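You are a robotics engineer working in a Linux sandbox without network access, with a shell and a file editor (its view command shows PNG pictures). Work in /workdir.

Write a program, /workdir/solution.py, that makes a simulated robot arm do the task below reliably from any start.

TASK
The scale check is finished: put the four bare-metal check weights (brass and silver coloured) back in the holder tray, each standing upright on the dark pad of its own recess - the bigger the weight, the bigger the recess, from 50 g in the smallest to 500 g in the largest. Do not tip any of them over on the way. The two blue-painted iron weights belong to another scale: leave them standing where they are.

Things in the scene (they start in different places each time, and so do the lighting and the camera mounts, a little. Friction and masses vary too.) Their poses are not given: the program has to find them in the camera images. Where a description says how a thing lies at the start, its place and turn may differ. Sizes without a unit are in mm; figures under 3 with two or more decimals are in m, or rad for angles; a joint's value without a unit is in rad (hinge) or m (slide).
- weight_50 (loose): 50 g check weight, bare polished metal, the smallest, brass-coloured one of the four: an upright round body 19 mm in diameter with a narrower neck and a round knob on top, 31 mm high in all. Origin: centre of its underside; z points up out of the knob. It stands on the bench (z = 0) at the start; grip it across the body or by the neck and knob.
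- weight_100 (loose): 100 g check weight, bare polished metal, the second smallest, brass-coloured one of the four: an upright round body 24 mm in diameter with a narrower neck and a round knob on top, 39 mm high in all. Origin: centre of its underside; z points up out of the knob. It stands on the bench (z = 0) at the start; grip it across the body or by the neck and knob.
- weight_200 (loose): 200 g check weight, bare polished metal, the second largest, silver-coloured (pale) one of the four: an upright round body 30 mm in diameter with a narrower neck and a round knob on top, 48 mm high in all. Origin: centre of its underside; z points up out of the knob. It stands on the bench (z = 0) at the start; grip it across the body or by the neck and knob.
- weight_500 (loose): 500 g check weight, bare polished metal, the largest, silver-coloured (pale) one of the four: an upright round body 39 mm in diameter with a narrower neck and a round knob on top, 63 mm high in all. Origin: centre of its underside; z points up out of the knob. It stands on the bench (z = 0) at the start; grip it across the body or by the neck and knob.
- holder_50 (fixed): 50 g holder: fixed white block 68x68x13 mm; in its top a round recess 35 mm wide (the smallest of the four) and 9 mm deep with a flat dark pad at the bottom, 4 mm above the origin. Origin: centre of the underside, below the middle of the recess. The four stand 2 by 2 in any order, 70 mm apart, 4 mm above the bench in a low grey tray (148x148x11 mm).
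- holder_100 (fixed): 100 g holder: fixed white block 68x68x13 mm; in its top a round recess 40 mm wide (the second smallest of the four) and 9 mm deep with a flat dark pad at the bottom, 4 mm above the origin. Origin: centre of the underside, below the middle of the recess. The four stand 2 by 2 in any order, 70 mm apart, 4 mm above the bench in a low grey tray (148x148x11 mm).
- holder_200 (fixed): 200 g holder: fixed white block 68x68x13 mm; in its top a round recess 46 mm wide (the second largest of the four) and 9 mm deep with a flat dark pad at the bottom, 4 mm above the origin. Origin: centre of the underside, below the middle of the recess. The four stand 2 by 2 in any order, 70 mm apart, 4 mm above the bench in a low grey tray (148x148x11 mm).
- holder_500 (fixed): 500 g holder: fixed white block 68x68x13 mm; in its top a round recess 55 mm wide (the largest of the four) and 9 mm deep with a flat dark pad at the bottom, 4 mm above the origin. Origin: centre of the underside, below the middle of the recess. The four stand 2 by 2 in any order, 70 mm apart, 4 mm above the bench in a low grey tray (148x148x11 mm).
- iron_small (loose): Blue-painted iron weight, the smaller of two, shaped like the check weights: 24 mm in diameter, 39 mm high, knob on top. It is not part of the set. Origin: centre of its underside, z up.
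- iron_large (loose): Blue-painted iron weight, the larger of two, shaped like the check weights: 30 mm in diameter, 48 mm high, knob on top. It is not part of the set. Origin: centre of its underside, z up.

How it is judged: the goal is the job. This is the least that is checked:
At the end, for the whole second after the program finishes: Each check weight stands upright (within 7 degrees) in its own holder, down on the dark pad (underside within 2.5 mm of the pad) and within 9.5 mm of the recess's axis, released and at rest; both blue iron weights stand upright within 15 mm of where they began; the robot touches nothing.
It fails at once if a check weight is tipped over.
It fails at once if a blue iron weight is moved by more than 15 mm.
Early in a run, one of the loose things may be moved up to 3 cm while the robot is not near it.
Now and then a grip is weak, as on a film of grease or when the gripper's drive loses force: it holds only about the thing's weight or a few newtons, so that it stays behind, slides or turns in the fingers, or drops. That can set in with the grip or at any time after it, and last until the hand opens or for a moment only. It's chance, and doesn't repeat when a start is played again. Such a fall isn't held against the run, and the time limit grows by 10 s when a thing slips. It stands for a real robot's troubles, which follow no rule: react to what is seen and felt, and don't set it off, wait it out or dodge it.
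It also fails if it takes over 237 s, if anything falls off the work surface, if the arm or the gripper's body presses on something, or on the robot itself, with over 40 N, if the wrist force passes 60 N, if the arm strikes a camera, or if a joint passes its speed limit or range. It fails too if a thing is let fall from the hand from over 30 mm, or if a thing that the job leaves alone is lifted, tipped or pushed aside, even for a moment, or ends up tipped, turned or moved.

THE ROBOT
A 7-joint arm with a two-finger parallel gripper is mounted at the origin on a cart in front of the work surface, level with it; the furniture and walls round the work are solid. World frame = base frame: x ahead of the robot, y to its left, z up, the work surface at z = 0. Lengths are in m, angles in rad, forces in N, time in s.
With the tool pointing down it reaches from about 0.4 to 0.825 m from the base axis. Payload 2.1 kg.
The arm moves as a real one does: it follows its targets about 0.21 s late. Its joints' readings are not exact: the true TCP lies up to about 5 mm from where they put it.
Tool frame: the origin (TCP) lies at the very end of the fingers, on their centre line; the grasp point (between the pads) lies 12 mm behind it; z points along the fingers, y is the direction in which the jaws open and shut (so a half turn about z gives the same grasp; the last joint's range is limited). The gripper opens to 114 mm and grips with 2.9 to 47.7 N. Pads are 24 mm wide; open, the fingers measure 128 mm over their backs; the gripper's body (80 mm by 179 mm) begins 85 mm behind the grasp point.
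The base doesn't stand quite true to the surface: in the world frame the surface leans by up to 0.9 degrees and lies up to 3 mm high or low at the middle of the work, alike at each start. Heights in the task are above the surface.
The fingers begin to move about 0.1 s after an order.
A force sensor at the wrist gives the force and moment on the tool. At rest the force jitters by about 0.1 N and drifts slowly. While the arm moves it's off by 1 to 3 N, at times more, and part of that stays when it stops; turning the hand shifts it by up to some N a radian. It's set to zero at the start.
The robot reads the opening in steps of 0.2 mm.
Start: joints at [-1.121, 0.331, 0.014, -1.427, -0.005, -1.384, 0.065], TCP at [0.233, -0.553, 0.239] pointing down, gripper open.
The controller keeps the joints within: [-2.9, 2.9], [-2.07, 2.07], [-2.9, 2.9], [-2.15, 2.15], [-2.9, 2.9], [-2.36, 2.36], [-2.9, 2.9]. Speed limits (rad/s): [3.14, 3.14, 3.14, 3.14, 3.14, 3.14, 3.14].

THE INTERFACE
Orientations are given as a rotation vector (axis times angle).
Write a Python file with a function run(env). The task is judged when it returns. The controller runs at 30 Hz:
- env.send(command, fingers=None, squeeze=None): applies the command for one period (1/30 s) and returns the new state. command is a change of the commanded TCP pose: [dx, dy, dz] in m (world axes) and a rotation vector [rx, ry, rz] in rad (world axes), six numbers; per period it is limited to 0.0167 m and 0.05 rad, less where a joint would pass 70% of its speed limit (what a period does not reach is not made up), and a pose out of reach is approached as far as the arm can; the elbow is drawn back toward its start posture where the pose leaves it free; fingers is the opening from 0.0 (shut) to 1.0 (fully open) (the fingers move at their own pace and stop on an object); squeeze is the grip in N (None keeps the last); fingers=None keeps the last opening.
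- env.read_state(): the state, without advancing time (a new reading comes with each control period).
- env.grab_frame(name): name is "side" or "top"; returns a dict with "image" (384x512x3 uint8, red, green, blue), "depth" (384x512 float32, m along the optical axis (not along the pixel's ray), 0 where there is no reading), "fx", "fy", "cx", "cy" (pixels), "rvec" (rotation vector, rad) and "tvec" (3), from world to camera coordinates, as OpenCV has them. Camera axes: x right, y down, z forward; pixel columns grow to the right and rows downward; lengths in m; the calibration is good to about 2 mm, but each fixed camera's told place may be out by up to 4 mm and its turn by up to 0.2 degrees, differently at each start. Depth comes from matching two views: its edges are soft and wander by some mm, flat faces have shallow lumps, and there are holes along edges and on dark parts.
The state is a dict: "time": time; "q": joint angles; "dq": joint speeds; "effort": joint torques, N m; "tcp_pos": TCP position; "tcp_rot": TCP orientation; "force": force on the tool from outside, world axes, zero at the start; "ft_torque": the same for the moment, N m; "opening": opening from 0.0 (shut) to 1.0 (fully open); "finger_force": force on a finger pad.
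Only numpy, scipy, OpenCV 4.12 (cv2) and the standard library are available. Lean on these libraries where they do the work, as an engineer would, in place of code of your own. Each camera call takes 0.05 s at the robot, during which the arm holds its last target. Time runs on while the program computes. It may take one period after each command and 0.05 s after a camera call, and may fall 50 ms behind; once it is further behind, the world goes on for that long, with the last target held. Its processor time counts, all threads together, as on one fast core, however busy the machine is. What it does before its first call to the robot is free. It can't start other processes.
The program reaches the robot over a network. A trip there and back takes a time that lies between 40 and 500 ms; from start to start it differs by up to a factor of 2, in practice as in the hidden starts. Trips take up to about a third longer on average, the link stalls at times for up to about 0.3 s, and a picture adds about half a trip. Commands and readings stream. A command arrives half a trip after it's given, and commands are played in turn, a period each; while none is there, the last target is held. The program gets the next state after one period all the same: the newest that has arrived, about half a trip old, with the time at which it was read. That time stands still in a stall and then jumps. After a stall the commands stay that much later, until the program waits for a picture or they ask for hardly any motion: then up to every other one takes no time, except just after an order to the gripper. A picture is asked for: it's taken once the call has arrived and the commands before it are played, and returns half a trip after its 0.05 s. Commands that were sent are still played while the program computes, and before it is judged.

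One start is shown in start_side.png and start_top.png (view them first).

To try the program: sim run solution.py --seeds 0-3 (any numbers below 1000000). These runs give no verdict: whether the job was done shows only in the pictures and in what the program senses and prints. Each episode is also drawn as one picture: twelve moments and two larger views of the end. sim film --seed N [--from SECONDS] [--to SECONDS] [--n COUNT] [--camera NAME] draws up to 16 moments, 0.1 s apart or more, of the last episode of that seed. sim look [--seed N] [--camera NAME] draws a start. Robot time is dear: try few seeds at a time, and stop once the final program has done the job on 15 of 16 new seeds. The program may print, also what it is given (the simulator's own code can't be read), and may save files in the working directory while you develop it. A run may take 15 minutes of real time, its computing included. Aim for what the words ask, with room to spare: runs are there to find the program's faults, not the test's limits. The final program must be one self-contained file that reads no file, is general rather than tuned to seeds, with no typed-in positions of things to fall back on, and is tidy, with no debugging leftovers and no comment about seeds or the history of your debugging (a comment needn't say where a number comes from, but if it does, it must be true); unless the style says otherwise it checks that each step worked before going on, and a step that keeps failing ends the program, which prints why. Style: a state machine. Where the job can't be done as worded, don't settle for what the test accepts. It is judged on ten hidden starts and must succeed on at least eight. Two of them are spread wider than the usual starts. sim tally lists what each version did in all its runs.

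View /workdir/start_side.png

View /workdir/start_top.png

```bash
cd /workdir; ls -la; sim --help; sim run --help; sim look --help; sim film --help; python3 -V; nproc
```

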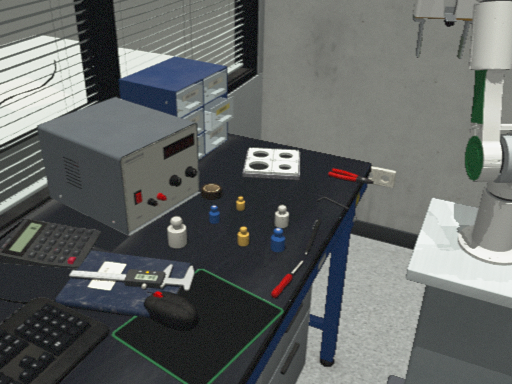

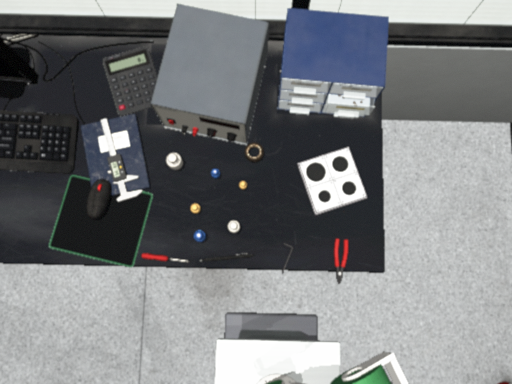

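```text
total 624
drwxr-xr-x  3 agent agent   4096 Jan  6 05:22 .
drwxr-xr-x 23 root  root    4096 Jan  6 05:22 ..
drwxr-xr-x  2 agent agent   4096 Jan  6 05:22 pics
-rw-r--r--  1 agent agent 347067 Jan  1  1970 start_side.png
-rw-r--r--  1 agent agent 274868 Jan  1  1970 start_top.png
usage: sim [-h] {run,look,film,tally} ...

positional arguments:
  {run,look,film,tally}

options:
  -h, --help            show this help message and exit
usage: sim run [-h] [--seeds SEEDS] [--film] program

positional arguments:
  program

options:
  -h, --help     show this help message and exit
  --seeds SEEDS
  --film
usage: sim look [-h] [--seed SEED] [--camera CAMERA]

options:
  -h, --help       show this help message and exit
  --seed SEED
  --camera CAMERA
usage: sim film [-h] [--seed SEED] [--from START] [--to STOP] [--n N]
                [--camera CAMERA]

options:
  -h, --help       show this help message and exit
  --seed SEED
  --from START
  --to STOP
  --n N
  --camera CAMERA
Python 3.13.15
4
```

```bash
cd /workdir; for s in 1 2 3; do sim look --seed $s; done; ls pics; sim tally
mkdir -p data; cat > cap.py <<'E'
import numpy as np, pickle, time, os
def run(env):
    s=env.read_state(); print(s)
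    fr=[]
    for i in range(3):
        for n in ("top","side"):
            fr.append((n,env.grab_frame(n))); print(env.read_state()['time'])
    k=len(os.listdir('data'))
    pickle.dump(fr,open(f'data/c{k}.pkl','wb'))
    print(k,{a:b for a,b in fr[0][1].items() if a not in('image','depth')},{a:b for a,b in fr[1][1].items() if a not in('image','depth')})
E
sim run cap.py --seeds 0-1
```

```text
picture: /workdir/pics/look_1.png
picture: /workdir/pics/look_2.png
picture: /workdir/pics/look_3.png
look_1.png
look_2.png
look_3.png
no runs yet
seed 0: ran (4.28 s)
  peaks (forces smoothed over 0.04 s; joint_speed as a share of its limit): {'wrist_N': 0.21, 'joint_speed': 0.01}
  printed:
    {'time': 0.0, 'q': array([-1.12244591e+00,  3.30600266e-01,  1.71752579e-02, -1.43160326e+00,
           -2.45977276e-04, -1.38019590e+00,  6.55775899e-02]), 'dq': array([-0.01137099, -0.00070294, -0.00062565, -0.00016108,  0.00292333,
            0.00230648,  0.00159121]), 'effort': array([ 1.94533711e-01, -2.43563292e+01, -8.30656961e-01,  1.00975183e+01,
           -3.25431434e-01, -6.16873456e-02,  2.01319025e-02]), 'tcp_pos': array([ 0.23484567, -0.55151307,  0.2363373 ]), 'tcp_rot': array([-2.61351013,  1.73428071, -0.00312243]), 'force': array([0., 0., 0.]), 'ft_torque': array([-0.00143797, -0.00093013, -0.00216293]), 'finger_force': 0.0, 'opening': 1.0006253302800776}
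    0.3417
    0.85
    1.3583
    1.8333
    2.3333
    2.7917
    1 {'fx': 502.73671782591094, 'fy': 502.73671782591094, 'cx': 257.4084837033604, 'cy': 185.72500919210293, 'rvec': array([ 2.14574391, -2.13448224,  0.19563421]), 'tvec': array([0.07762485, 0.54940026, 1.25975375])} {'fx': 551.1651164345594, 'fy': 551.1651164345594, 'cx': 254.1102954738773, 'cy': 185.46382630341319, 'rvec': array([ 0.50946671, -2.46510143,  1.48270988]), 'tvec': array([0.50805869, 0.10738774, 1.20160958])}
seed 1: ran (3.07 s)
  peaks (forces smoothed over 0.04 s; joint_speed as a share of its limit): {'wrist_N': 0.21, 'joint_speed': 0.01}
  printed:
    {'time': 0.0, 'q': array([-1.12244430e+00,  3.30601740e-01,  1.71730154e-02, -1.43160486e+00,
           -2.45523027e-04, -1.38019164e+00,  6.55744115e-02]), 'dq': array([-0.0112425 , -0.00037661,  0.0010508 ,  0.00059908,  0.00303363,
            0.0016395 ,  0.00184295]), 'effort': array([ 1.95162052e-01, -2.43516537e+01, -8.28409300e-01,  1.01030839e+01,
           -3.21266599e-01, -5.98916440e-02,  2.00586974e-02]), 'tcp_pos': array([ 0.23484583, -0.5515137 ,  0.23633576]), 'tcp_rot': array([-2.61351302,  1.7342778 , -0.00312383]), 'force': array([0., 0., 0.]), 'ft_torque': array([ 0.0021344 , -0.00488341,  0.00144481]), 'finger_force': 0.0, 'opening': 1.0006253302800776}
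    0.2083
    0.4917
    0.775
    1.0667
    1.3833
    1.6833
    0 {'fx': 502.73671782591094, 'fy': 502.73671782591094, 'cx': 257.4084837033604, 'cy': 185.72500919210293, 'rvec': array([ 2.1361301 , -2.17481463,  0.17536989]), 'tvec': array([0.07009593, 0.51833741, 1.27015246])} {'fx': 551.1651164345594, 'fy': 551.1651164345594, 'cx': 254.1102954738773, 'cy': 185.46382630341319, 'rvec': array([ 0.49914391, -2.496144  ,  1.46862866]), 'tvec': array([0.50516616, 0.10209784, 1.22199053])}
2 run
```

View /workdir/pics/look_1.png

View /workdir/pics/look_2.png

View /workdir/pics/look_3.png

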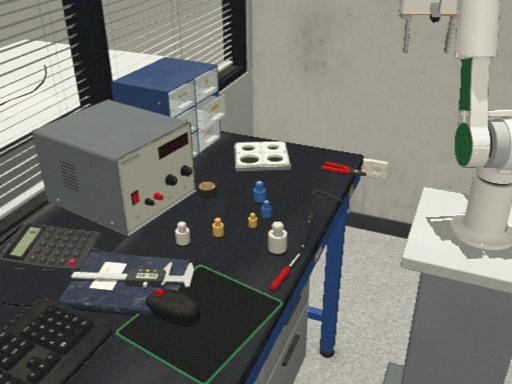

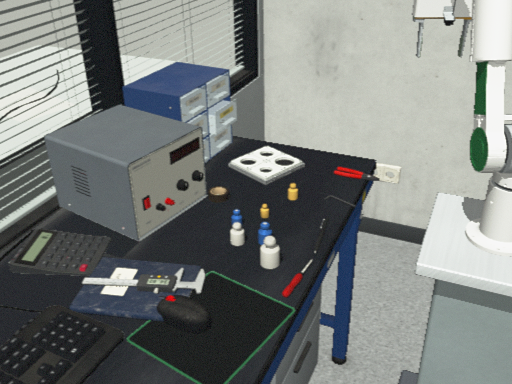

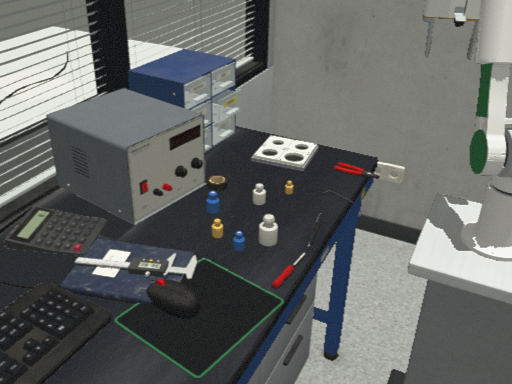

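```bash
cd /workdir; cat > v.py <<'E'
import numpy as np,cv2,pickle,sys
def cloud(f):
    R=cv2.Rodrigues(f['rvec'])[0]; d=f['depth']; v,u=np.indices(d.shape)
    p=np.stack([(u-f['cx'])/f['fx']*d,(v-f['cy'])/f['fy']*d,d],-1)
    return (p-f['tvec'])@R
if __name__=='__main__':
  fr=pickle.load(open(sys.argv[1],'rb'))
  rows=[]
  for (n,f),(x0,y0) in zip(fr[:2],[(140,120),(130,120)]):
    R=cv2.Rodrigues(f['rvec'])[0]; print(n,-R.T@f['tvec'])
    P=cloud(f); z=P[...,2]
    c=cv2.applyColorMap(np.clip((z+.01)/.08*255,0,255).astype('u1'),cv2.COLORMAP_TURBO); c[f['depth']==0]=0
    a=f['image'][...,::-1]
    rows.append(np.hstack([cv2.resize(i[y0:y0+160,x0:x0+240],None,fx=4,fy=4,interpolation=0) for i in (a,c)]))
    ds=np.array([g['depth'] for m,g in fr if m==n]); ok=(ds>0).all(0); print('temporal',np.median(ds.std(0)[ok]), ok.mean(),(ds>0).any(0).mean())
    im=np.array([g['image'] for m,g in fr if m==n]).astype(float); print(im.std(0).mean())
  cv2.imwrite('pics/v.png',np.vstack(rows))
E
python3 v.py data/c1.pkl
```

View /workdir/pics/v.png

```text
top [0.33052302 0.09850364 1.33262798]
temporal 0.0026686767 0.9375050862630209 0.9840901692708334
0.7036504519468548
side [0.05301219 1.12875605 0.6607729 ]
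temporal 0.0025070426 0.816192626953125 0.90887451171875
1.5535486686456166
```

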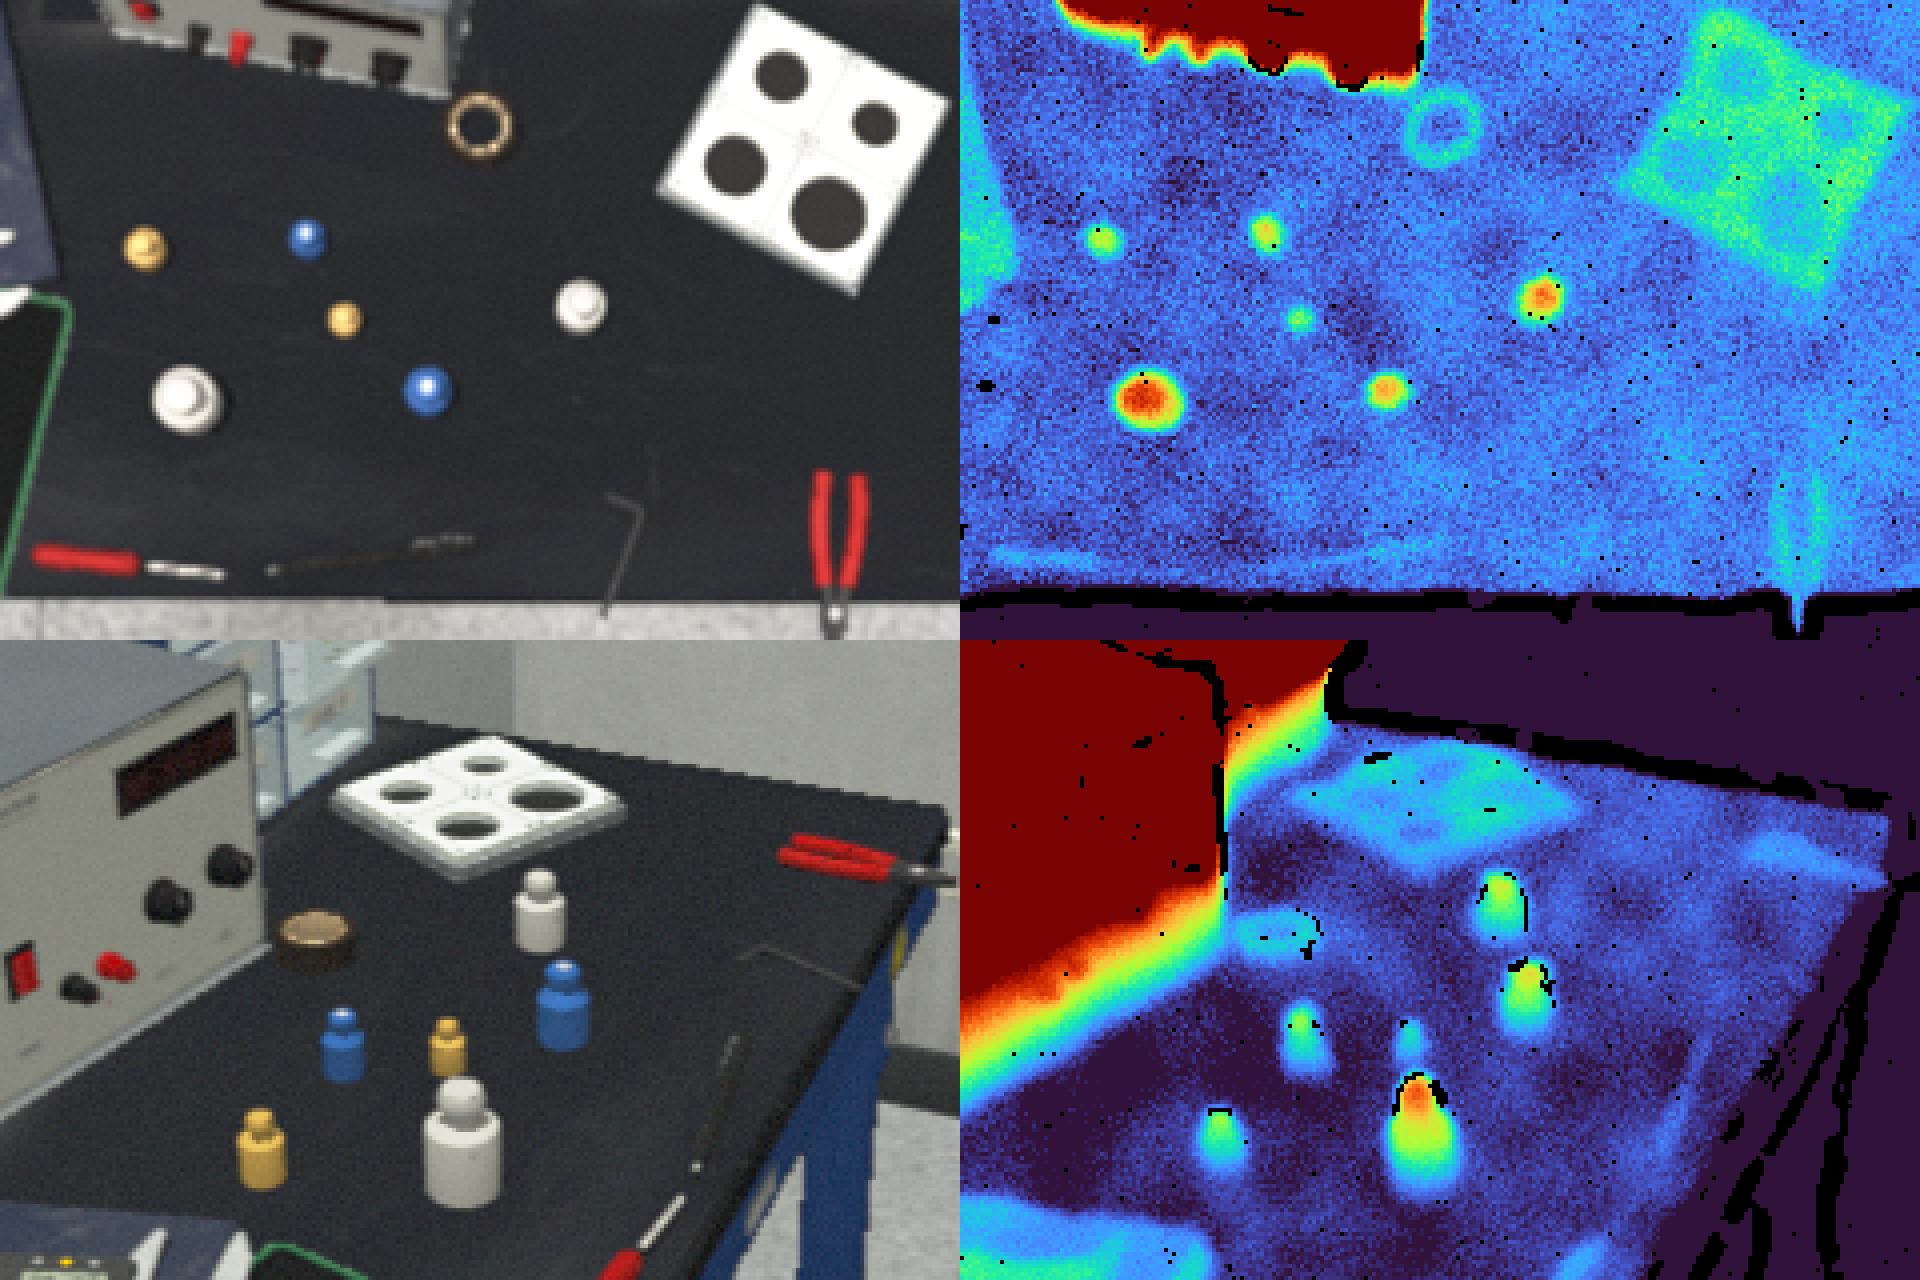

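```bash
cd /workdir; cat > ex.py <<'E'
import numpy as np, pickle, os
from scipy.spatial.transform import Rotation as Ro
def down(yaw,tilt=0): return Ro.from_euler('z',yaw)*Ro.from_euler('y',-tilt)*Ro.from_euler('x',np.pi)
def run(env):
    s=env.read_state(); log=[]; fr=[]
    C={'p':s['tcp_pos'].copy(),'R':Ro.from_rotvec(s['tcp_rot'])}
    def send(c,f=None):
        s=env.send(c,f); log.append((C['p'].copy(),s)); return s
    def mv(p,R,v=.25,f=None,w=25):
        d=np.array(p)-C['p']; r=(R*C['R'].inv()).as_rotvec()
        n=int(max(np.linalg.norm(d)/v,np.linalg.norm(r)/.8,.3)*1.5*30)
        t=np.linspace(0,1,n+1); u=np.diff(3*t**2-2*t**3)
        for a in u:
            C['p']=C['p']+d*a; send(np.r_[d*a,r*a],f)
        C['R']=R
        for i in range(w): s=send(np.zeros(6),f)
        print(round(s['time'],2),np.round((s['tcp_pos']-C['p'])*1e3,2),np.round((Ro.from_rotvec(s['tcp_rot'])*R.inv()).as_rotvec(),4),s['q'].round(2),s['force'].round(2),s['opening'])
    def snap():
        fr.append(({n:env.grab_frame(n) for n in('top','side')},env.read_state()))
    snap()
    mv([.5,-.3,.2],down(-.5))
    mv([.49,-.16,.06],down(.35)); snap()
    mv([.49,-.16,.06],down(.35),f=.35); snap()
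    mv([.49,-.16,.06],down(.35),f=0); snap()
    mv([.49,-.16,.06],down(.35-1.57),f=0); snap()
    mv([.49,-.16,.012],down(.35-1.57),f=0)
    f0=log[-1][1]['force'][2]
    for i in range(400):
        C['p'][2]-=.0001; s=send([0,0,-.0001,0,0,0])
        if s['force'][2]-f0>3: break
    for i in range(20): send(np.zeros(6))
    for c,s in log[-45::2]: print(round(s['time'],2),(c[2]*1e3).round(2),(s['tcp_pos']*1e3).round(2),s['force'].round(2))
    snap()
    mv([.49,-.16,.08],down(0),f=0)
    mv([.55,-.16,.1],down(0,.9),f=0); snap()
    pickle.dump((fr,log),open('data/ex.pkl','wb'))
E
sim run ex.py --seeds 0
```

```text
seed 0: ran (32.0 s, 0.05 s of it while the program computed)
  peaks (forces smoothed over 0.04 s; joint_speed as a share of its limit): {'wrist_N': 15.67, 'joint_speed': 0.68}
  printed:
    3.9 [-3.37 -3.57  2.24] [-0.006   0.002  -0.0042] [-0.62  0.29  0.17 -1.56 -0.06 -1.29  0.07] [-1.44 -0.26 -0.44] 1.0006253302800776
    6.32 [-2.95 -3.35  2.2 ] [-0.0052 -0.0021 -0.0043] [-0.38  0.29  0.15 -1.91 -0.06 -0.94 -0.54] [-2.75 -1.57  0.09] 1.0006253302800776
    8.6 [-1.83 -1.42  2.2 ] [-0.0045 -0.0031 -0.0002] [-0.31  0.3   0.08 -1.9  -0.03 -0.94 -0.57] [-2.41 -1.33 -0.05] 0.35029064646820507
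    10.97 [-1.86 -1.42  2.2 ] [-0.0045 -0.003  -0.0002] [-0.27  0.31  0.02 -1.89 -0.01 -0.94 -0.58] [-2.34 -1.53  0.01] 0.004306852210674653
    15.78 [-0.55 -1.66  2.17] [-0.0035  0.0043 -0.0002] [-0.09  0.35 -0.19 -1.84  0.08 -0.96  0.91] [ 0.34  0.27 -0.15] 0.004306852210674653
    18.14 [-1.72 -1.38  2.6 ] [-0.0027  0.0041 -0.0002] [-0.13  0.41 -0.14 -1.89  0.07 -0.85  0.92] [0.09 0.08 0.27] 0.004306852210674653
    21.52 1.8 [ 488.14 -161.43    5.79] [-0.11  0.57 -0.04]
    21.62 1.6 [ 488.14 -161.43    5.51] [ 0.01  0.37 -0.14]
    21.68 1.4 [ 488.14 -161.43    5.31] [ 0.09  0.42 -0.3 ]
    21.75 1.2 [ 488.14 -161.43    5.11] [ 0.06  0.71 -0.21]
    21.78 1.0 [ 488.14 -161.43    5.01] [ 0.24  0.5  -0.07]
    21.82 0.8 [ 488.14 -161.43    4.91] [ 0.28  0.49 -0.04]
    21.88 0.6 [ 488.14 -161.44    4.71] [0.06 0.28 0.22]
    22.0 0.4 [ 488.14 -161.43    4.37] [-0.12  0.38  0.18]
    22.08 0.2 [ 488.14 -161.44    4.17] [-0.14  0.39  0.99]
    22.15 0.0 [ 488.14 -161.44    4.15] [-0.26  0.53  1.47]
    22.15 -0.2 [ 488.14 -161.44    4.15] [-0.26  0.53  1.47]
    22.15 -0.4 [ 488.14 -161.44    4.15] [-0.26  0.53  1.47]
    22.34 -0.6 [ 488.12 -161.43    4.09] [0.03 0.71 4.01]
    22.41 -0.6 [ 488.12 -161.43    4.07] [0.04 0.76 5.15]
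    22.48 -0.6 [ 488.12 -161.43    4.05] [0.15 0.82 6.46]
    22.55 -0.6 [ 488.11 -161.43    4.04] [-0.06  0.79  6.59]
    22.62 -0.6 [ 488.12 -161.43    4.04] [-0.23  0.91  7.19]
    22.66 -0.6 [ 488.12 -161.43    4.03] [-0.4   0.96  7.48]
    22.72 -0.6 [ 488.12 -161.43    4.02] [-0.46  1.04  8.53]
    22.78 -0.6 [ 488.12 -161.43    4.  ] [-0.6   1.13  9.09]
    22.89 -0.6 [ 488.12 -161.43    3.99] [-0.91  1.42 10.52]
    22.93 -0.6 [ 488.12 -161.43    3.98] [-1.03  1.43 10.89]
    22.99 -0.6 [ 488.12 -161.43    3.97] [-1.26  1.45 11.43]
    26.92 [-3.03 -1.28 -0.44] [-0.0041  0.002  -0.0045] [-0.31  0.28  0.08 -1.88 -0.03 -0.99 -0.21] [-2.26 -0.56 -0.23] 0.004306852210674653
    29.51 [-15.66   1.15 -14.23] [ 0.0243  0.133  -0.0056] [ 0.55  0.74 -1.28 -2.15  1.84 -0.96 -1.8 ] [-2.   -0.11 -1.25] 0.004306852210674653
seed 0 drawn, picture: /workdir/pics/film_3_0.png
1 run
```

```bash
cd /workdir; cat > v2.py <<'E'
import numpy as np,cv2,pickle
fr,log=pickle.load(open('data/ex.pkl','rb'))
rows=[[],[]]
for F,s in fr[1:]:
  for k,n in enumerate(('side','top')):
    f=F[n];R=cv2.Rodrigues(f['rvec'])[0]; c=R@s['tcp_pos']+f['tvec']; u=c[0]/c[2]*f['fx']+f['cx'];v=c[1]/c[2]*f['fy']+f['cy']
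    x0,y0=int(u)-40,int(v)-(70 if k==0 else 45)
    im=cv2.resize(f['image'][y0:y0+90,x0:x0+80,::-1],None,fx=7,fy=7,interpolation=0)
    cv2.circle(im,(int((u-x0+.5)*7),int((v-y0+.5)*7)),3,(0,0,255),-1); rows[k].append(im)
cv2.imwrite('pics/v.png',np.vstack([np.hstack(rows[0][:3]),np.hstack(rows[0][3:])]))
cv2.imwrite('pics/v1.png',np.vstack([np.hstack([fr[i][0][n]['image'][...,::-1] for i in (1,4,6)]) for n in('side','top')]))
for c,s in log[::6]: print(round(s['time'],2),(c*1e3).round(1),(s['tcp_pos']*1e3).round(1),s['force'].round(1),round(s['opening'],3))
E
python3 v2.py
```

View /workdir/pics/v.png

View /workdir/pics/v1.png

```text
0.9 [ 235.  -551.3  236.3] [ 234.8 -551.5  236.3] [-0.2 -0.  -0.1] 1.001
1.07 [ 243.2 -543.6  235.2] [ 234.8 -551.5  236.3] [-0.2 -0.  -0.1] 1.001
1.31 [ 261.7 -526.1  232.7] [ 234.8 -551.5  236.3] [-0.1 -0.  -0.1] 1.001
1.46 [ 288.1 -501.   229. ] [ 235.7 -550.9  237.7] [-0.1 -0.4 -0.3] 1.001
1.72 [ 320.2 -470.6  224.6] [ 250.6 -536.3  236.1] [-0.   0.8 -0.3] 1.001
1.91 [ 355.4 -437.2  219.8] [ 272.6 -515.9  233.3] [-0.1 -0.3 -0.1] 1.001
2.08 [ 391.4 -403.   214.9] [ 296.6 -493.5  230.1] [-0.7 -0.1 -0.2] 1.001
2.26 [ 425.8 -370.3  210.2] [ 326.5 -465.3  226. ] [-0.3  0.5  0.5] 1.001
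2.45 [ 456.3 -341.5  206. ] [ 360.2 -433.5  221.4] [-1.   0.8 -0.4] 1.001
2.65 [ 480.4 -318.6  202.7] [ 395.6 -399.8  216.5] [-0.7 -0.  -0.2] 1.001
2.85 [ 495.7 -304.1  200.6] [ 429.1 -367.8  214.2] [-0.8 -0.8  0.7] 1.001
3.11 [ 500. -300.  200.] [ 463.  -332.1  206.2] [-0.5  0.9 -0.4] 1.001
3.27 [ 500. -300.  200.] [ 476.7 -321.1  204.5] [-1.2 -0.1  0.4] 1.001
3.48 [ 500. -300.  200.] [ 492.5 -306.5  202.7] [-1.5  0.5 -0.3] 1.001
3.68 [ 500. -300.  200.] [ 498.1 -301.   202.3] [-1.4 -0.1 -0.3] 1.001
3.9 [ 500. -300.  200.] [ 496.6 -303.6  202.2] [-1.4 -0.3 -0.4] 1.001
4.1 [ 499.6 -293.7  193.7] [ 496.3 -303.9  202.3] [-1.6 -0.2 -0.1] 1.001
4.26 [ 498.4 -277.3  177.3] [ 498.4 -301.1  202.2] [-1.1 -0.6  0. ] 1.001
4.49 [ 496.7 -254.1  154.1] [ 500.6 -298.7  202. ] [-1.5  0.1 -0.1] 1.001
4.66 [ 494.8 -227.8  127.8] [ 497.  -297.8  194.5] [-1.2 -0.9 -0.4] 1.001
4.9 [ 493.  -201.7  101.7] [ 496.4 -275.8  173.8] [-1.3 -1.1  0.4] 1.001
5.09 [ 491.4 -179.4   79.4] [ 495.5 -252.9  151.7] [-2.5 -0.5 -1. ] 1.001
5.22 [ 490.3 -164.4   64.4] [ 494.5 -236.8  135.7] [-1.1 -1.5  0.2] 1.001
5.51 [ 490. -160.   60.] [ 492.  -199.7   99.9] [-2.7 -1.7  0.2] 1.001
5.65 [ 490. -160.   60.] [ 491.1 -184.6   86.1] [-2.9 -1.1  0.4] 1.001
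5.9 [ 490. -160.   60.] [ 489.8 -165.8   68.3] [-2.6 -2.1  0.3] 1.001
6.08 [ 490. -160.   60.] [ 489.5 -160.8   63.8] [-2.4 -0.9 -0.5] 1.001
6.32 [ 490. -160.   60.] [ 487.  -163.3   62.2] [-2.8 -1.6  0.1] 1.001
7.55 [ 490. -160.   60.] [ 488.1 -161.4   62.2] [-2.6 -1.3 -0.1] 1.001
7.72 [ 490. -160.   60.] [ 488.2 -161.4   62.2] [-2.6 -1.3 -0.2] 1.001
7.93 [ 490. -160.   60.] [ 488.2 -161.5   62.2] [-2.3 -1.3 -0.2] 0.851
8.09 [ 490. -160.   60.] [ 488.2 -161.4   62.2] [-2.4 -1.2 -0.1] 0.665
8.34 [ 490. -160.   60.] [ 488.2 -161.4   62.2] [-2.5 -1.3  0. ] 0.379
8.52 [ 490. -160.   60.] [ 488.2 -161.4   62.2] [-2.5 -1.4 -0.2] 0.35
9.81 [ 490. -160.   60.] [ 488.2 -161.5   62.2] [-2.5 -1.5 -0.1] 0.35
10.03 [ 490. -160.   60.] [ 488.2 -161.5   62.2] [-2.5 -1.4 -0.2] 0.35
10.23 [ 490. -160.   60.] [ 488.2 -161.5   62.2] [-2.4 -1.5  0. ] 0.231
10.44 [ 490. -160.   60.] [ 488.2 -161.4   62.2] [-2.4 -1.4  0.1] 0.016
10.63 [ 490. -160.   60.] [ 488.1 -161.4   62.2] [-2.3 -1.4  0.1] 0.004
10.84 [ 490. -160.   60.] [ 488.1 -161.4   62.2] [-2.3 -1.4 -0. ] 0.004
12.06 [ 490. -160.   60.] [ 488.1 -161.4   62.2] [-2.2 -1.3 -0. ] 0.004
12.28 [ 490. -160.   60.] [ 488.1 -161.4   62.2] [-2.3 -1.5 -0.1] 0.004
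12.49 [ 490. -160.   60.] [ 488.1 -161.4   62.2] [-2.2 -1.2  0. ] 0.004
12.69 [ 490. -160.   60.] [ 488.1 -161.4   62.2] [-2.6 -1.4 -0.1] 0.004
12.87 [ 490. -160.   60.] [ 488.1 -161.4   62.2] [-2.6 -1.5  0. ] 0.004
13.07 [ 490. -160.   60.] [ 488.1 -161.4   62.2] [-1.9 -0.9  0. ] 0.004
13.28 [ 490. -160.   60.] [ 488.2 -161.4   62.2] [-2.5 -1.2 -0.5] 0.004
13.47 [ 490. -160.   60.] [ 488.2 -161.4   62.2] [-2.6 -0.5  0.2] 0.004
13.67 [ 490. -160.   60.] [ 488.2 -161.3   62.2] [-1.8 -0.3  0. ] 0.004
13.88 [ 490. -160.   60.] [ 488.2 -161.3   62.2] [-2.2  0.1 -0.1] 0.004
14.07 [ 490. -160.   60.] [ 488.2 -161.3   62.2] [-1.5  0.3  0.4] 0.004
14.19 [ 490. -160.   60.] [ 488.2 -161.3   62.2] [-1.5 -0.1 -0.1] 0.004
14.47 [ 490. -160.   60.] [ 488.2 -161.3   62.2] [-0.9  0.1  0.1] 0.004
14.67 [ 490. -160.   60.] [ 488.2 -161.3   62.2] [-0.7  0.3  0.1] 0.004
14.86 [ 490. -160.   60.] [ 488.2 -161.3   62.2] [-0.8 -0.1 -0.4] 0.004
15.09 [ 490. -160.   60.] [ 488.2 -161.3   62.2] [-0.6  0.5  0.2] 0.004
15.28 [ 490. -160.   60.] [ 488.2 -161.2   62.2] [ 0.   0.1 -0.1] 0.004
15.45 [ 490. -160.   60.] [ 488.3 -161.5   62.1] [ 0.   0.2 -0. ] 0.004
15.68 [ 490. -160.   60.] [ 489.1 -161.5   61.6] [ 0.5  0.1 -0.3] 0.004
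16.97 [ 490.  -160.    53.5] [ 488.1 -161.4   62.2] [-0.2  0.2 -0.2] 0.004
17.18 [ 490.  -160.    22.8] [ 488.1 -161.4   62.2] [-0.1  0.4 -0.1] 0.004
17.33 [ 490. -160.   12.] [ 488.5 -161.4   61.8] [-0.   0.1 -0.1] 0.004
17.58 [ 490. -160.   12.] [ 488.8 -161.7   40.2] [ 0.1  0.4 -0.5] 0.004
17.75 [ 490. -160.   12.] [ 487.9 -161.4   22.1] [-0.3  0.2 -0.4] 0.004
17.98 [ 490. -160.   12.] [ 488.2 -161.3   15.4] [-0.1  0.2  0.3] 0.004
18.18 [ 490.  -160.    11.9] [ 488.3 -161.4   14.5] [ 0.3  0.2 -0.1] 0.004
18.35 [ 490.  -160.    11.3] [ 488.1 -161.4   14.1] [ 0.1 -0.1 -0. ] 0.004
18.57 [ 490.  -160.    10.7] [ 487.9 -161.4   13.6] [0.  0.  0.3] 0.004
18.77 [ 490.  -160.    10.1] [ 487.9 -161.4   13.2] [-0.1  0.  -0. ] 0.004
18.96 [ 490.  -160.     9.5] [ 487.9 -161.4   12.8] [ 0.2 -0.1  0. ] 0.004
19.12 [ 490.  -160.     8.9] [ 487.9 -161.4   12.4] [ 0.1 -0.2  0.1] 0.004
19.38 [ 490.  -160.     8.3] [ 488.  -161.4   11.9] [-0.1  0.1 -0.1] 0.004
19.58 [ 490.  -160.     7.7] [ 488.1 -161.4   11.6] [ 0.3  0.3 -0.1] 0.004
19.77 [ 490.  -160.     7.1] [ 488.2 -161.4   11.2] [0.2 0.2 0.2] 0.004
19.98 [ 490.  -160.     6.5] [ 488.3 -161.5   10.7] [-0.   0.1  0.2] 0.004
20.17 [ 490.  -160.     5.9] [ 488.3 -161.5   10.4] [0.  0.3 0.2] 0.004
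20.38 [ 490.  -160.     5.3] [ 488.4 -161.5    9.9] [0.1 0.1 0.1] 0.004
20.57 [ 490.  -160.     4.7] [ 488.5 -161.5    9.6] [ 0.2  0.1 -0. ] 0.004
20.73 [ 490.  -160.     4.1] [ 488.4 -161.5    8.8] [ 0.   0.3 -0.1] 0.004
20.99 [ 490.  -160.     3.5] [ 488.2 -161.4    7.5] [-0.1  0.1  0. ] 0.004
21.15 [ 490.  -160.     2.9] [ 488.1 -161.4    6.9] [0.1 0.2 0. ] 0.004
21.37 [ 490.  -160.     2.3] [ 488.1 -161.4    6.3] [-0.2  0.3  0.3] 0.004
21.58 [ 490.  -160.     1.7] [ 488.1 -161.4    5.6] [-0.1  0.4 -0.2] 0.004
21.78 [ 490.  -160.     1.1] [ 488.1 -161.4    5. ] [ 0.2  0.5 -0.1] 0.004
21.97 [ 490.  -160.     0.5] [ 488.1 -161.4    4.5] [-0.   0.4  0.1] 0.004
22.15 [ 4.9e+02 -1.6e+02 -1.0e-01] [ 488.1 -161.4    4.1] [-0.3  0.5  1.5] 0.004
22.38 [ 490.  -160.    -0.6] [ 488.1 -161.4    4.1] [0.  0.8 4.6] 0.004
22.58 [ 490.  -160.    -0.6] [ 488.1 -161.4    4. ] [-0.1  0.9  6.9] 0.004
22.75 [ 490.  -160.    -0.6] [ 488.1 -161.4    4. ] [-0.5  1.2  8.7] 0.004
22.96 [ 490.  -160.    -0.6] [ 488.1 -161.4    4. ] [-1.3  1.5 11.1] 0.004
24.06 [ 490.  -160.     0.6] [ 488.1 -161.4    3.9] [-2.1  1.5 14.2] 0.004
24.25 [ 490. -160.    5.] [ 488.1 -161.4    3.9] [-2.   1.6 14.3] 0.004
24.5 [ 490. -160.   12.] [ 488.1 -161.4    3.9] [-2.1  1.5 14.2] 0.004
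24.71 [ 490.  -160.    20.8] [ 488.1 -161.4    3.9] [-2.7  1.6 15.5] 0.004
24.9 [ 490.  -160.    30.9] [ 487.9 -161.7    4.1] [-0.4  0.4  3.1] 0.004
25.12 [ 490.  -160.    41.5] [ 487.5 -161.2    7.9] [-0.4  0.  -0.4] 0.004
25.31 [ 490. -160.   52.] [ 486.9 -161.1   15.1] [-0.5  0.1  0.3] 0.004
25.48 [ 490.  -160.    61.7] [ 485.9 -160.8   22.7] [-0.6  0.4 -0. ] 0.004
25.68 [ 490. -160.   70.] [ 484.6 -160.4   32.1] [-2.3  0.1  0.1] 0.004
25.78 [ 490.  -160.    76.1] [ 484.6 -160.4   37.3] [-1.3  0.5 -0.1] 0.004
26.11 [ 490.  -160.    79.5] [ 484.8 -160.4   53.9] [-1.3 -0.7  0.4] 0.004
26.3 [ 490. -160.   80.] [ 484.9 -160.5   62.4] [-1.7 -0.2 -0.5] 0.004
26.51 [ 490. -160.   80.] [ 484.9 -160.5   69.9] [-1.9 -0.2  0.1] 0.004
26.69 [ 490. -160.   80.] [ 484.9 -160.6   74.3] [-2.3 -0.2 -0.2] 0.004
26.89 [ 490. -160.   80.] [ 486.8 -161.2   79.1] [-2.4 -0.4 -0.2] 0.004
26.92 [ 490.3 -160.    80.1] [ 487.  -161.3   79.6] [-2.3 -0.6 -0.2] 0.004
27.27 [ 494.1 -160.    81.4] [ 488.  -161.5   82.2] [-2.  -0.6 -0.2] 0.004
27.48 [ 501.5 -160.    83.8] [ 488.3 -161.4   83. ] [-2.2 -0.6  0.1] 0.004
27.7 [ 511.1 -160.    87. ] [ 488.4 -161.4   83.4] [-2.4 -0.6 -0.2] 0.004
27.91 [ 521.8 -160.    90.6] [ 492.4 -161.6   83.1] [-1.7 -1.1 -0.2] 0.004
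28.09 [ 532.3 -160.    94.1] [ 495.5 -159.7   84.2] [-1.4 -0.7 -0.3] 0.004
28.29 [ 541.3 -160.    97.1] [ 504.1 -158.4   86.6] [-2.5 -0.4 -0.3] 0.004
28.42 [ 547.6 -160.    99.2] [ 510.7 -157.1   88.4] [-3.1 -1.   0.1] 0.004
28.66 [ 550. -160.  100.] [ 523.1 -154.    92.7] [-2.1 -0.7 -0.1] 0.004
28.85 [ 550. -160.  100.] [ 528.8 -153.7   94.4] [-1.9 -1.1 -1.1] 0.004
29.1 [ 550. -160.  100.] [ 529.9 -152.    87.4] [-1.1 -0.2 -0.5] 0.004
29.27 [ 550. -160.  100.] [ 526.5 -156.    75. ] [-1.8 -0.9 -1.5] 0.004
29.48 [ 550. -160.  100.] [ 533.3 -159.2   84.1] [-1.3 -0.5 -1.2] 0.004
```

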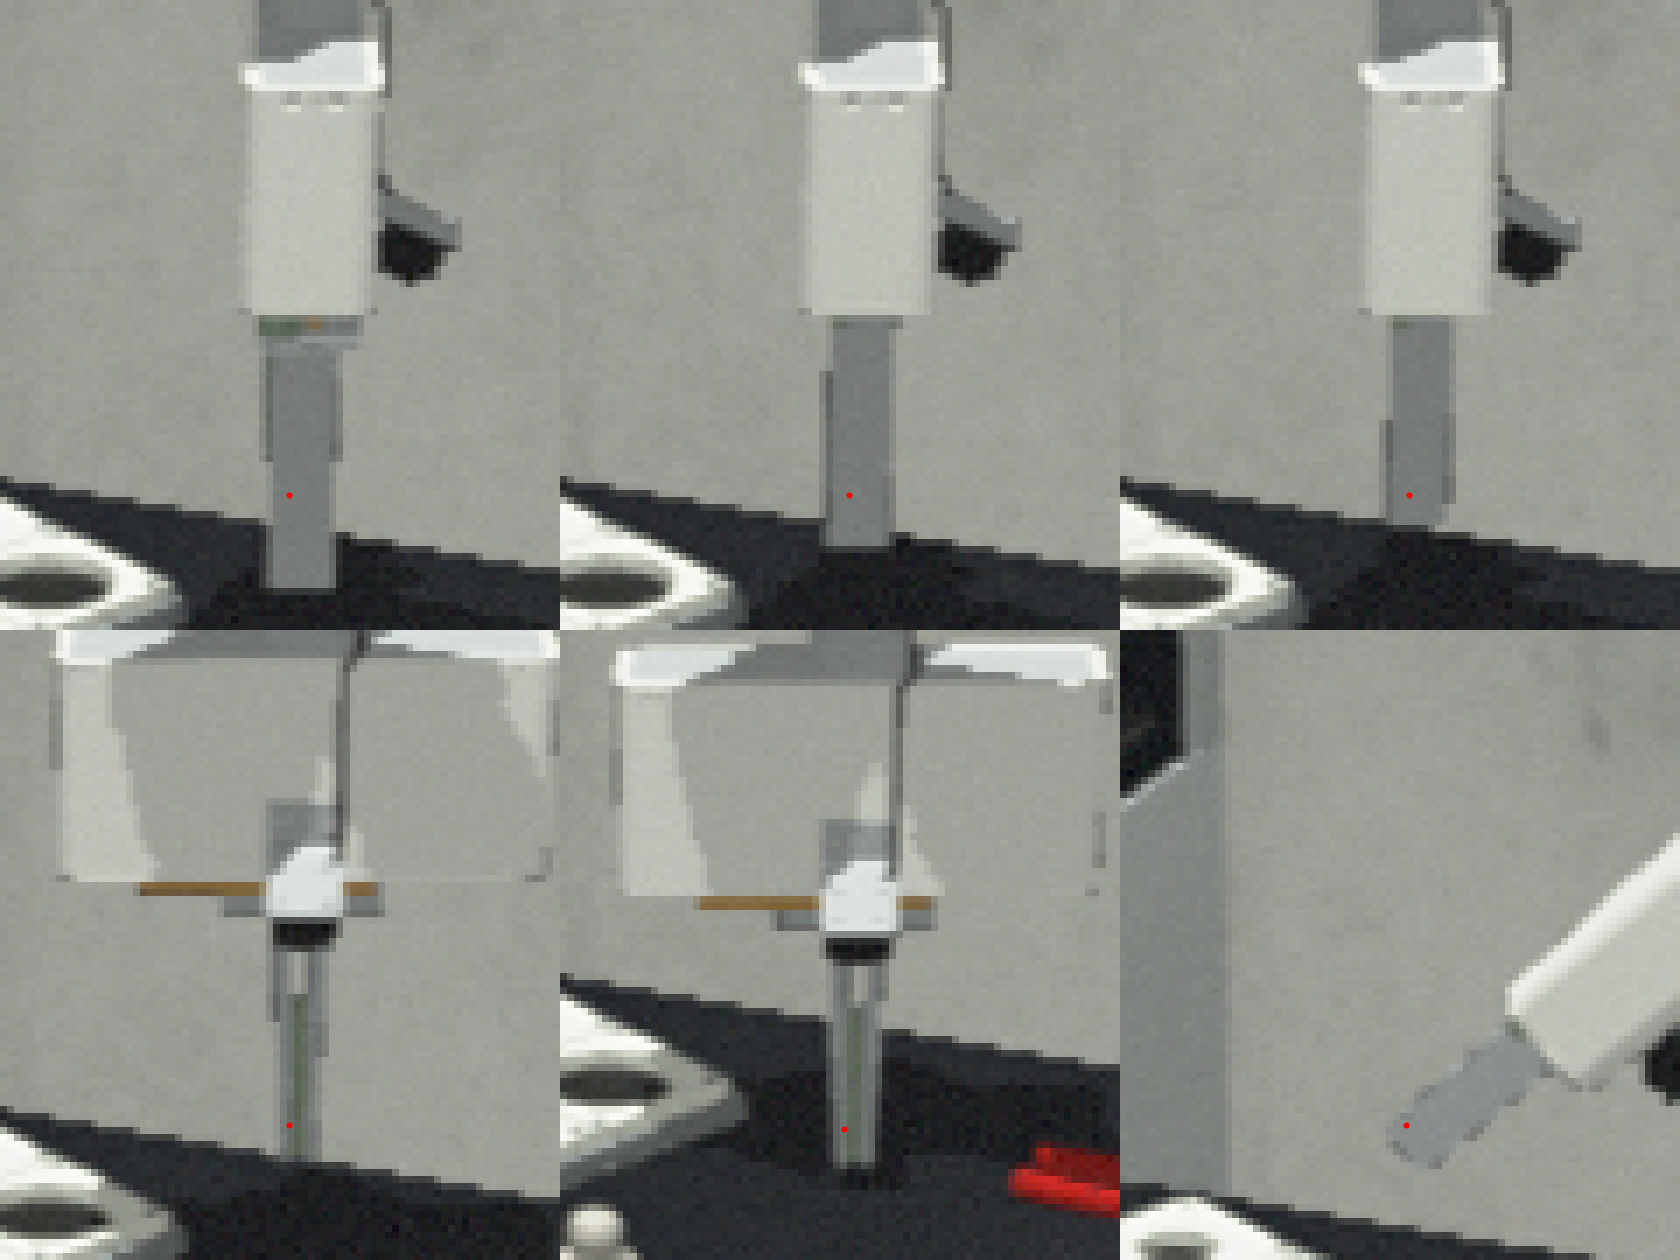

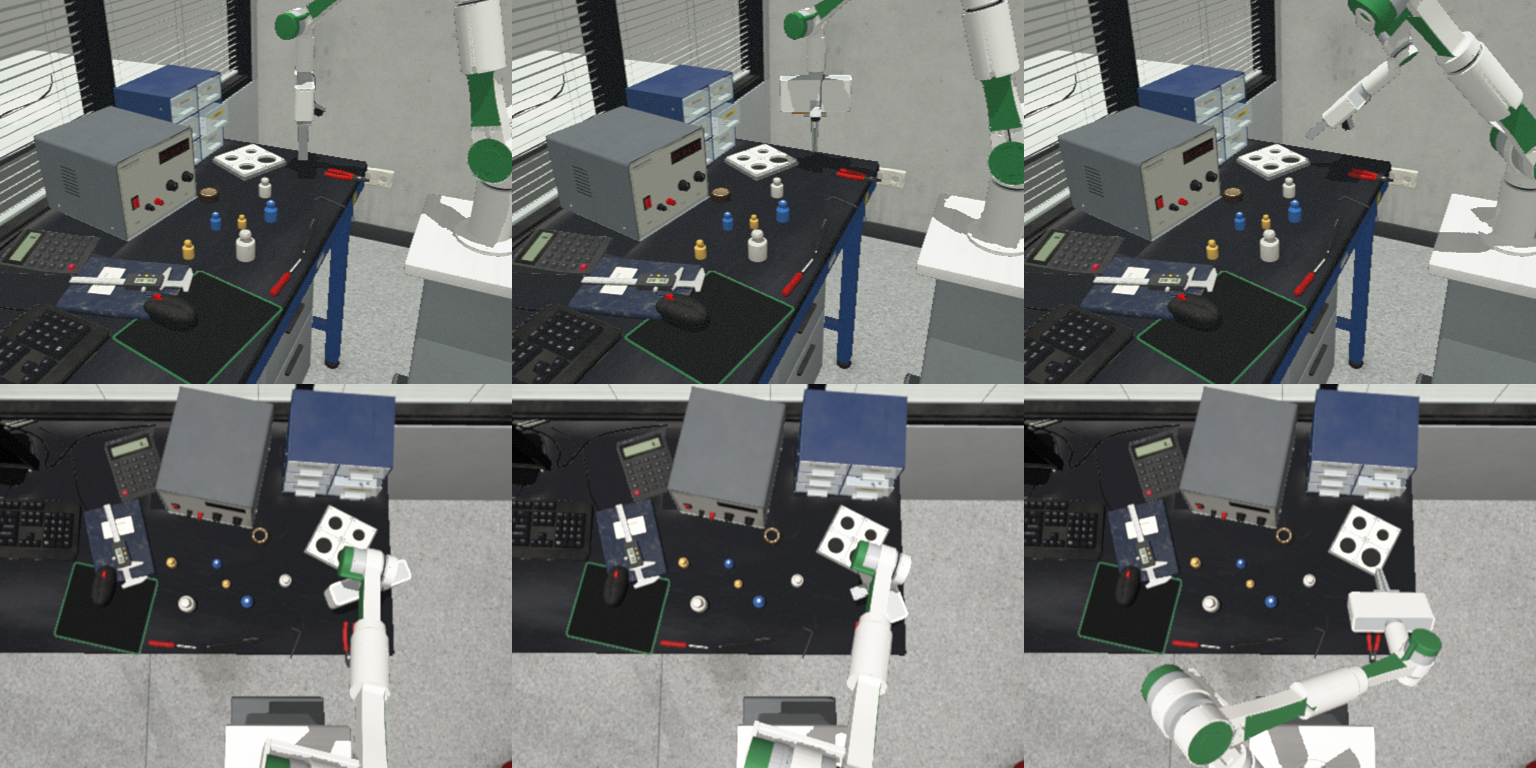

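```bash
cd /workdir; cat > cap.py <<'E'
import numpy as np, pickle
def run(env):
    fr=[('top',env.grab_frame('top')) for i in range(3)]+[('side',env.grab_frame('side'))]
    k=int(abs(fr[0][1]['tvec'][0])*1e7)%100000
    pickle.dump(fr,open(f'data/c{k}.pkl','wb')); print(k,env.read_state()['time'])
E
sim run cap.py --seeds 2-9 | grep -v peaks
cat > v3.py <<'E'
import numpy as np,cv2,pickle,glob
from v import cloud
t=[]
for p in sorted(glob.glob('data/c*.pkl')):
    f=pickle.load(open(p,'rb'))[0][1]
    t.append(cv2.resize(f['image'][80:290,120:410,::-1],None,fx=1.6,fy=1.6,interpolation=2))
t+= [t[0]*0]*2
cv2.imwrite('pics/v.png',np.vstack([np.hstack(t[i:i+4]) for i in (0,4,8)]))
P=cloud(f); 
for v in range(60,280,12): print(v,round(P[v,250,0],2),*['%4d'%(P[v,u,2]*1000) for u in range(100,420,16)])
print([round(float(P[200,u,1]),2) for u in range(100,420,16)])
E
python3 v3.py
```

View /workdir/pics/v.png

```text
seed 2: ran (3.35 s)
  printed:
    28025 1.9167
seed 3: ran (3.08 s)
  printed:
    54655 1.65
seed 4: ran (2.87 s)
  printed:
    44573 1.4583
seed 5: ran (3.4 s)
  printed:
    42866 1.9583
seed 6: ran (3.13 s)
  printed:
    61944 1.7083
seed 7: ran (2.63 s)
  printed:
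    29158 1.25
seed 8: ran (3.26 s)
  printed:
    29694 1.8417
seed 9: ran (2.54 s)
  printed:
    66786 1.1333
8 run
60 0.82   -2   21   19   11   -6  196  198  187  195  198  198    1  228  227  223  230  227  232  225 -182
72 0.79    0   16   15   17 1352  197  197  192  195  197  192    1  224  229  227  229  226  230 1352 -282
84 0.76   -8    5   14   10  189  193  194  193  200  204  181   -6  172  171  173  184  193  207 1352 -380
96 0.73   -7    0    0   11  195  190  195  197  200  199  100    6   81  103   93   87   87   85 1352 -501
108 0.7   -6   -1    3   -3  156  180  194  200  200  193   11    0    6   20    9   28  101   81 1352 -650
120 0.67   -1   18   10   -5  -12   80   96  127 1352  180   -5    0   -3    2    0   10    4    3 1352 -745
132 0.68    9   24   12   -1   -4   -5    0   19   49   76    0    4    8    3    6    4    0    4 1352 -739
144 0.66   10   17   15    3   -2   -9   -2    0   -3    1 1352    1    7    0    0    6    2   11 1352 -746
156 0.63    8   24   17   10   -6    2    0   -6   -2    1   10    0    0    3    5    6    0    5 1352 -742
168 0.6   10   16   30   11   -3    3   -5   -3    2   -2   27    0    7   25   12    9    0    0 1352 -745
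180 0.56   10   12   16   11    0 1352    2   -5    0   -3    0    3   14   13   19   20   -4    0 1352 -740
192 0.53   27   24   15   -1    0  -10    2   32   -1    0    0    1    9   15   21    8    3    7 1352 -741
204 0.5   30   13    3    1   -7   -4    0    6   -1   -5   -5    2    4    9   15   17    0    7   -6 -736
216 0.46   11    0   -2   -4   -8   -4   -2    1   -6    5    0    3   -3   20    6    5    5    5 1352 -742
228 0.43    0   -4   -9 1352    9    5   -9   -1    4    0    0    1    0    2    0    1    7    2    0 -741
240 0.4   -3    2   -5    0    0   -2    0   -3   -6   -1    1    2    2    1    0    5    5   -1    9 -746
252 0.37   -4   -5   -4   -3    4    1   -4    0    3    7    0    5   -1   -1    2    7    5    4   -2 -737
264 0.3 1352 1352 -568 1352 1352 1352 1352 1352 1352 -420 1352  -40  -24   -4   -4  -23  -16  -20   -6 -736
276 0.31 -765 -763 -748 -747 -750 -744 -760 -766 -749 -752 -757 -759 -751 -745 -751 -744 -748 -729 -741 -739
[0.5, 0.46, 0.42, 0.38, 0.34, 0.29, 0.25, 0.2, 0.16, 0.12, 0.08, 0.03, -0.01, -0.05, -0.1, -0.14, -0.19, -0.23, -0.27, -0.54]
```

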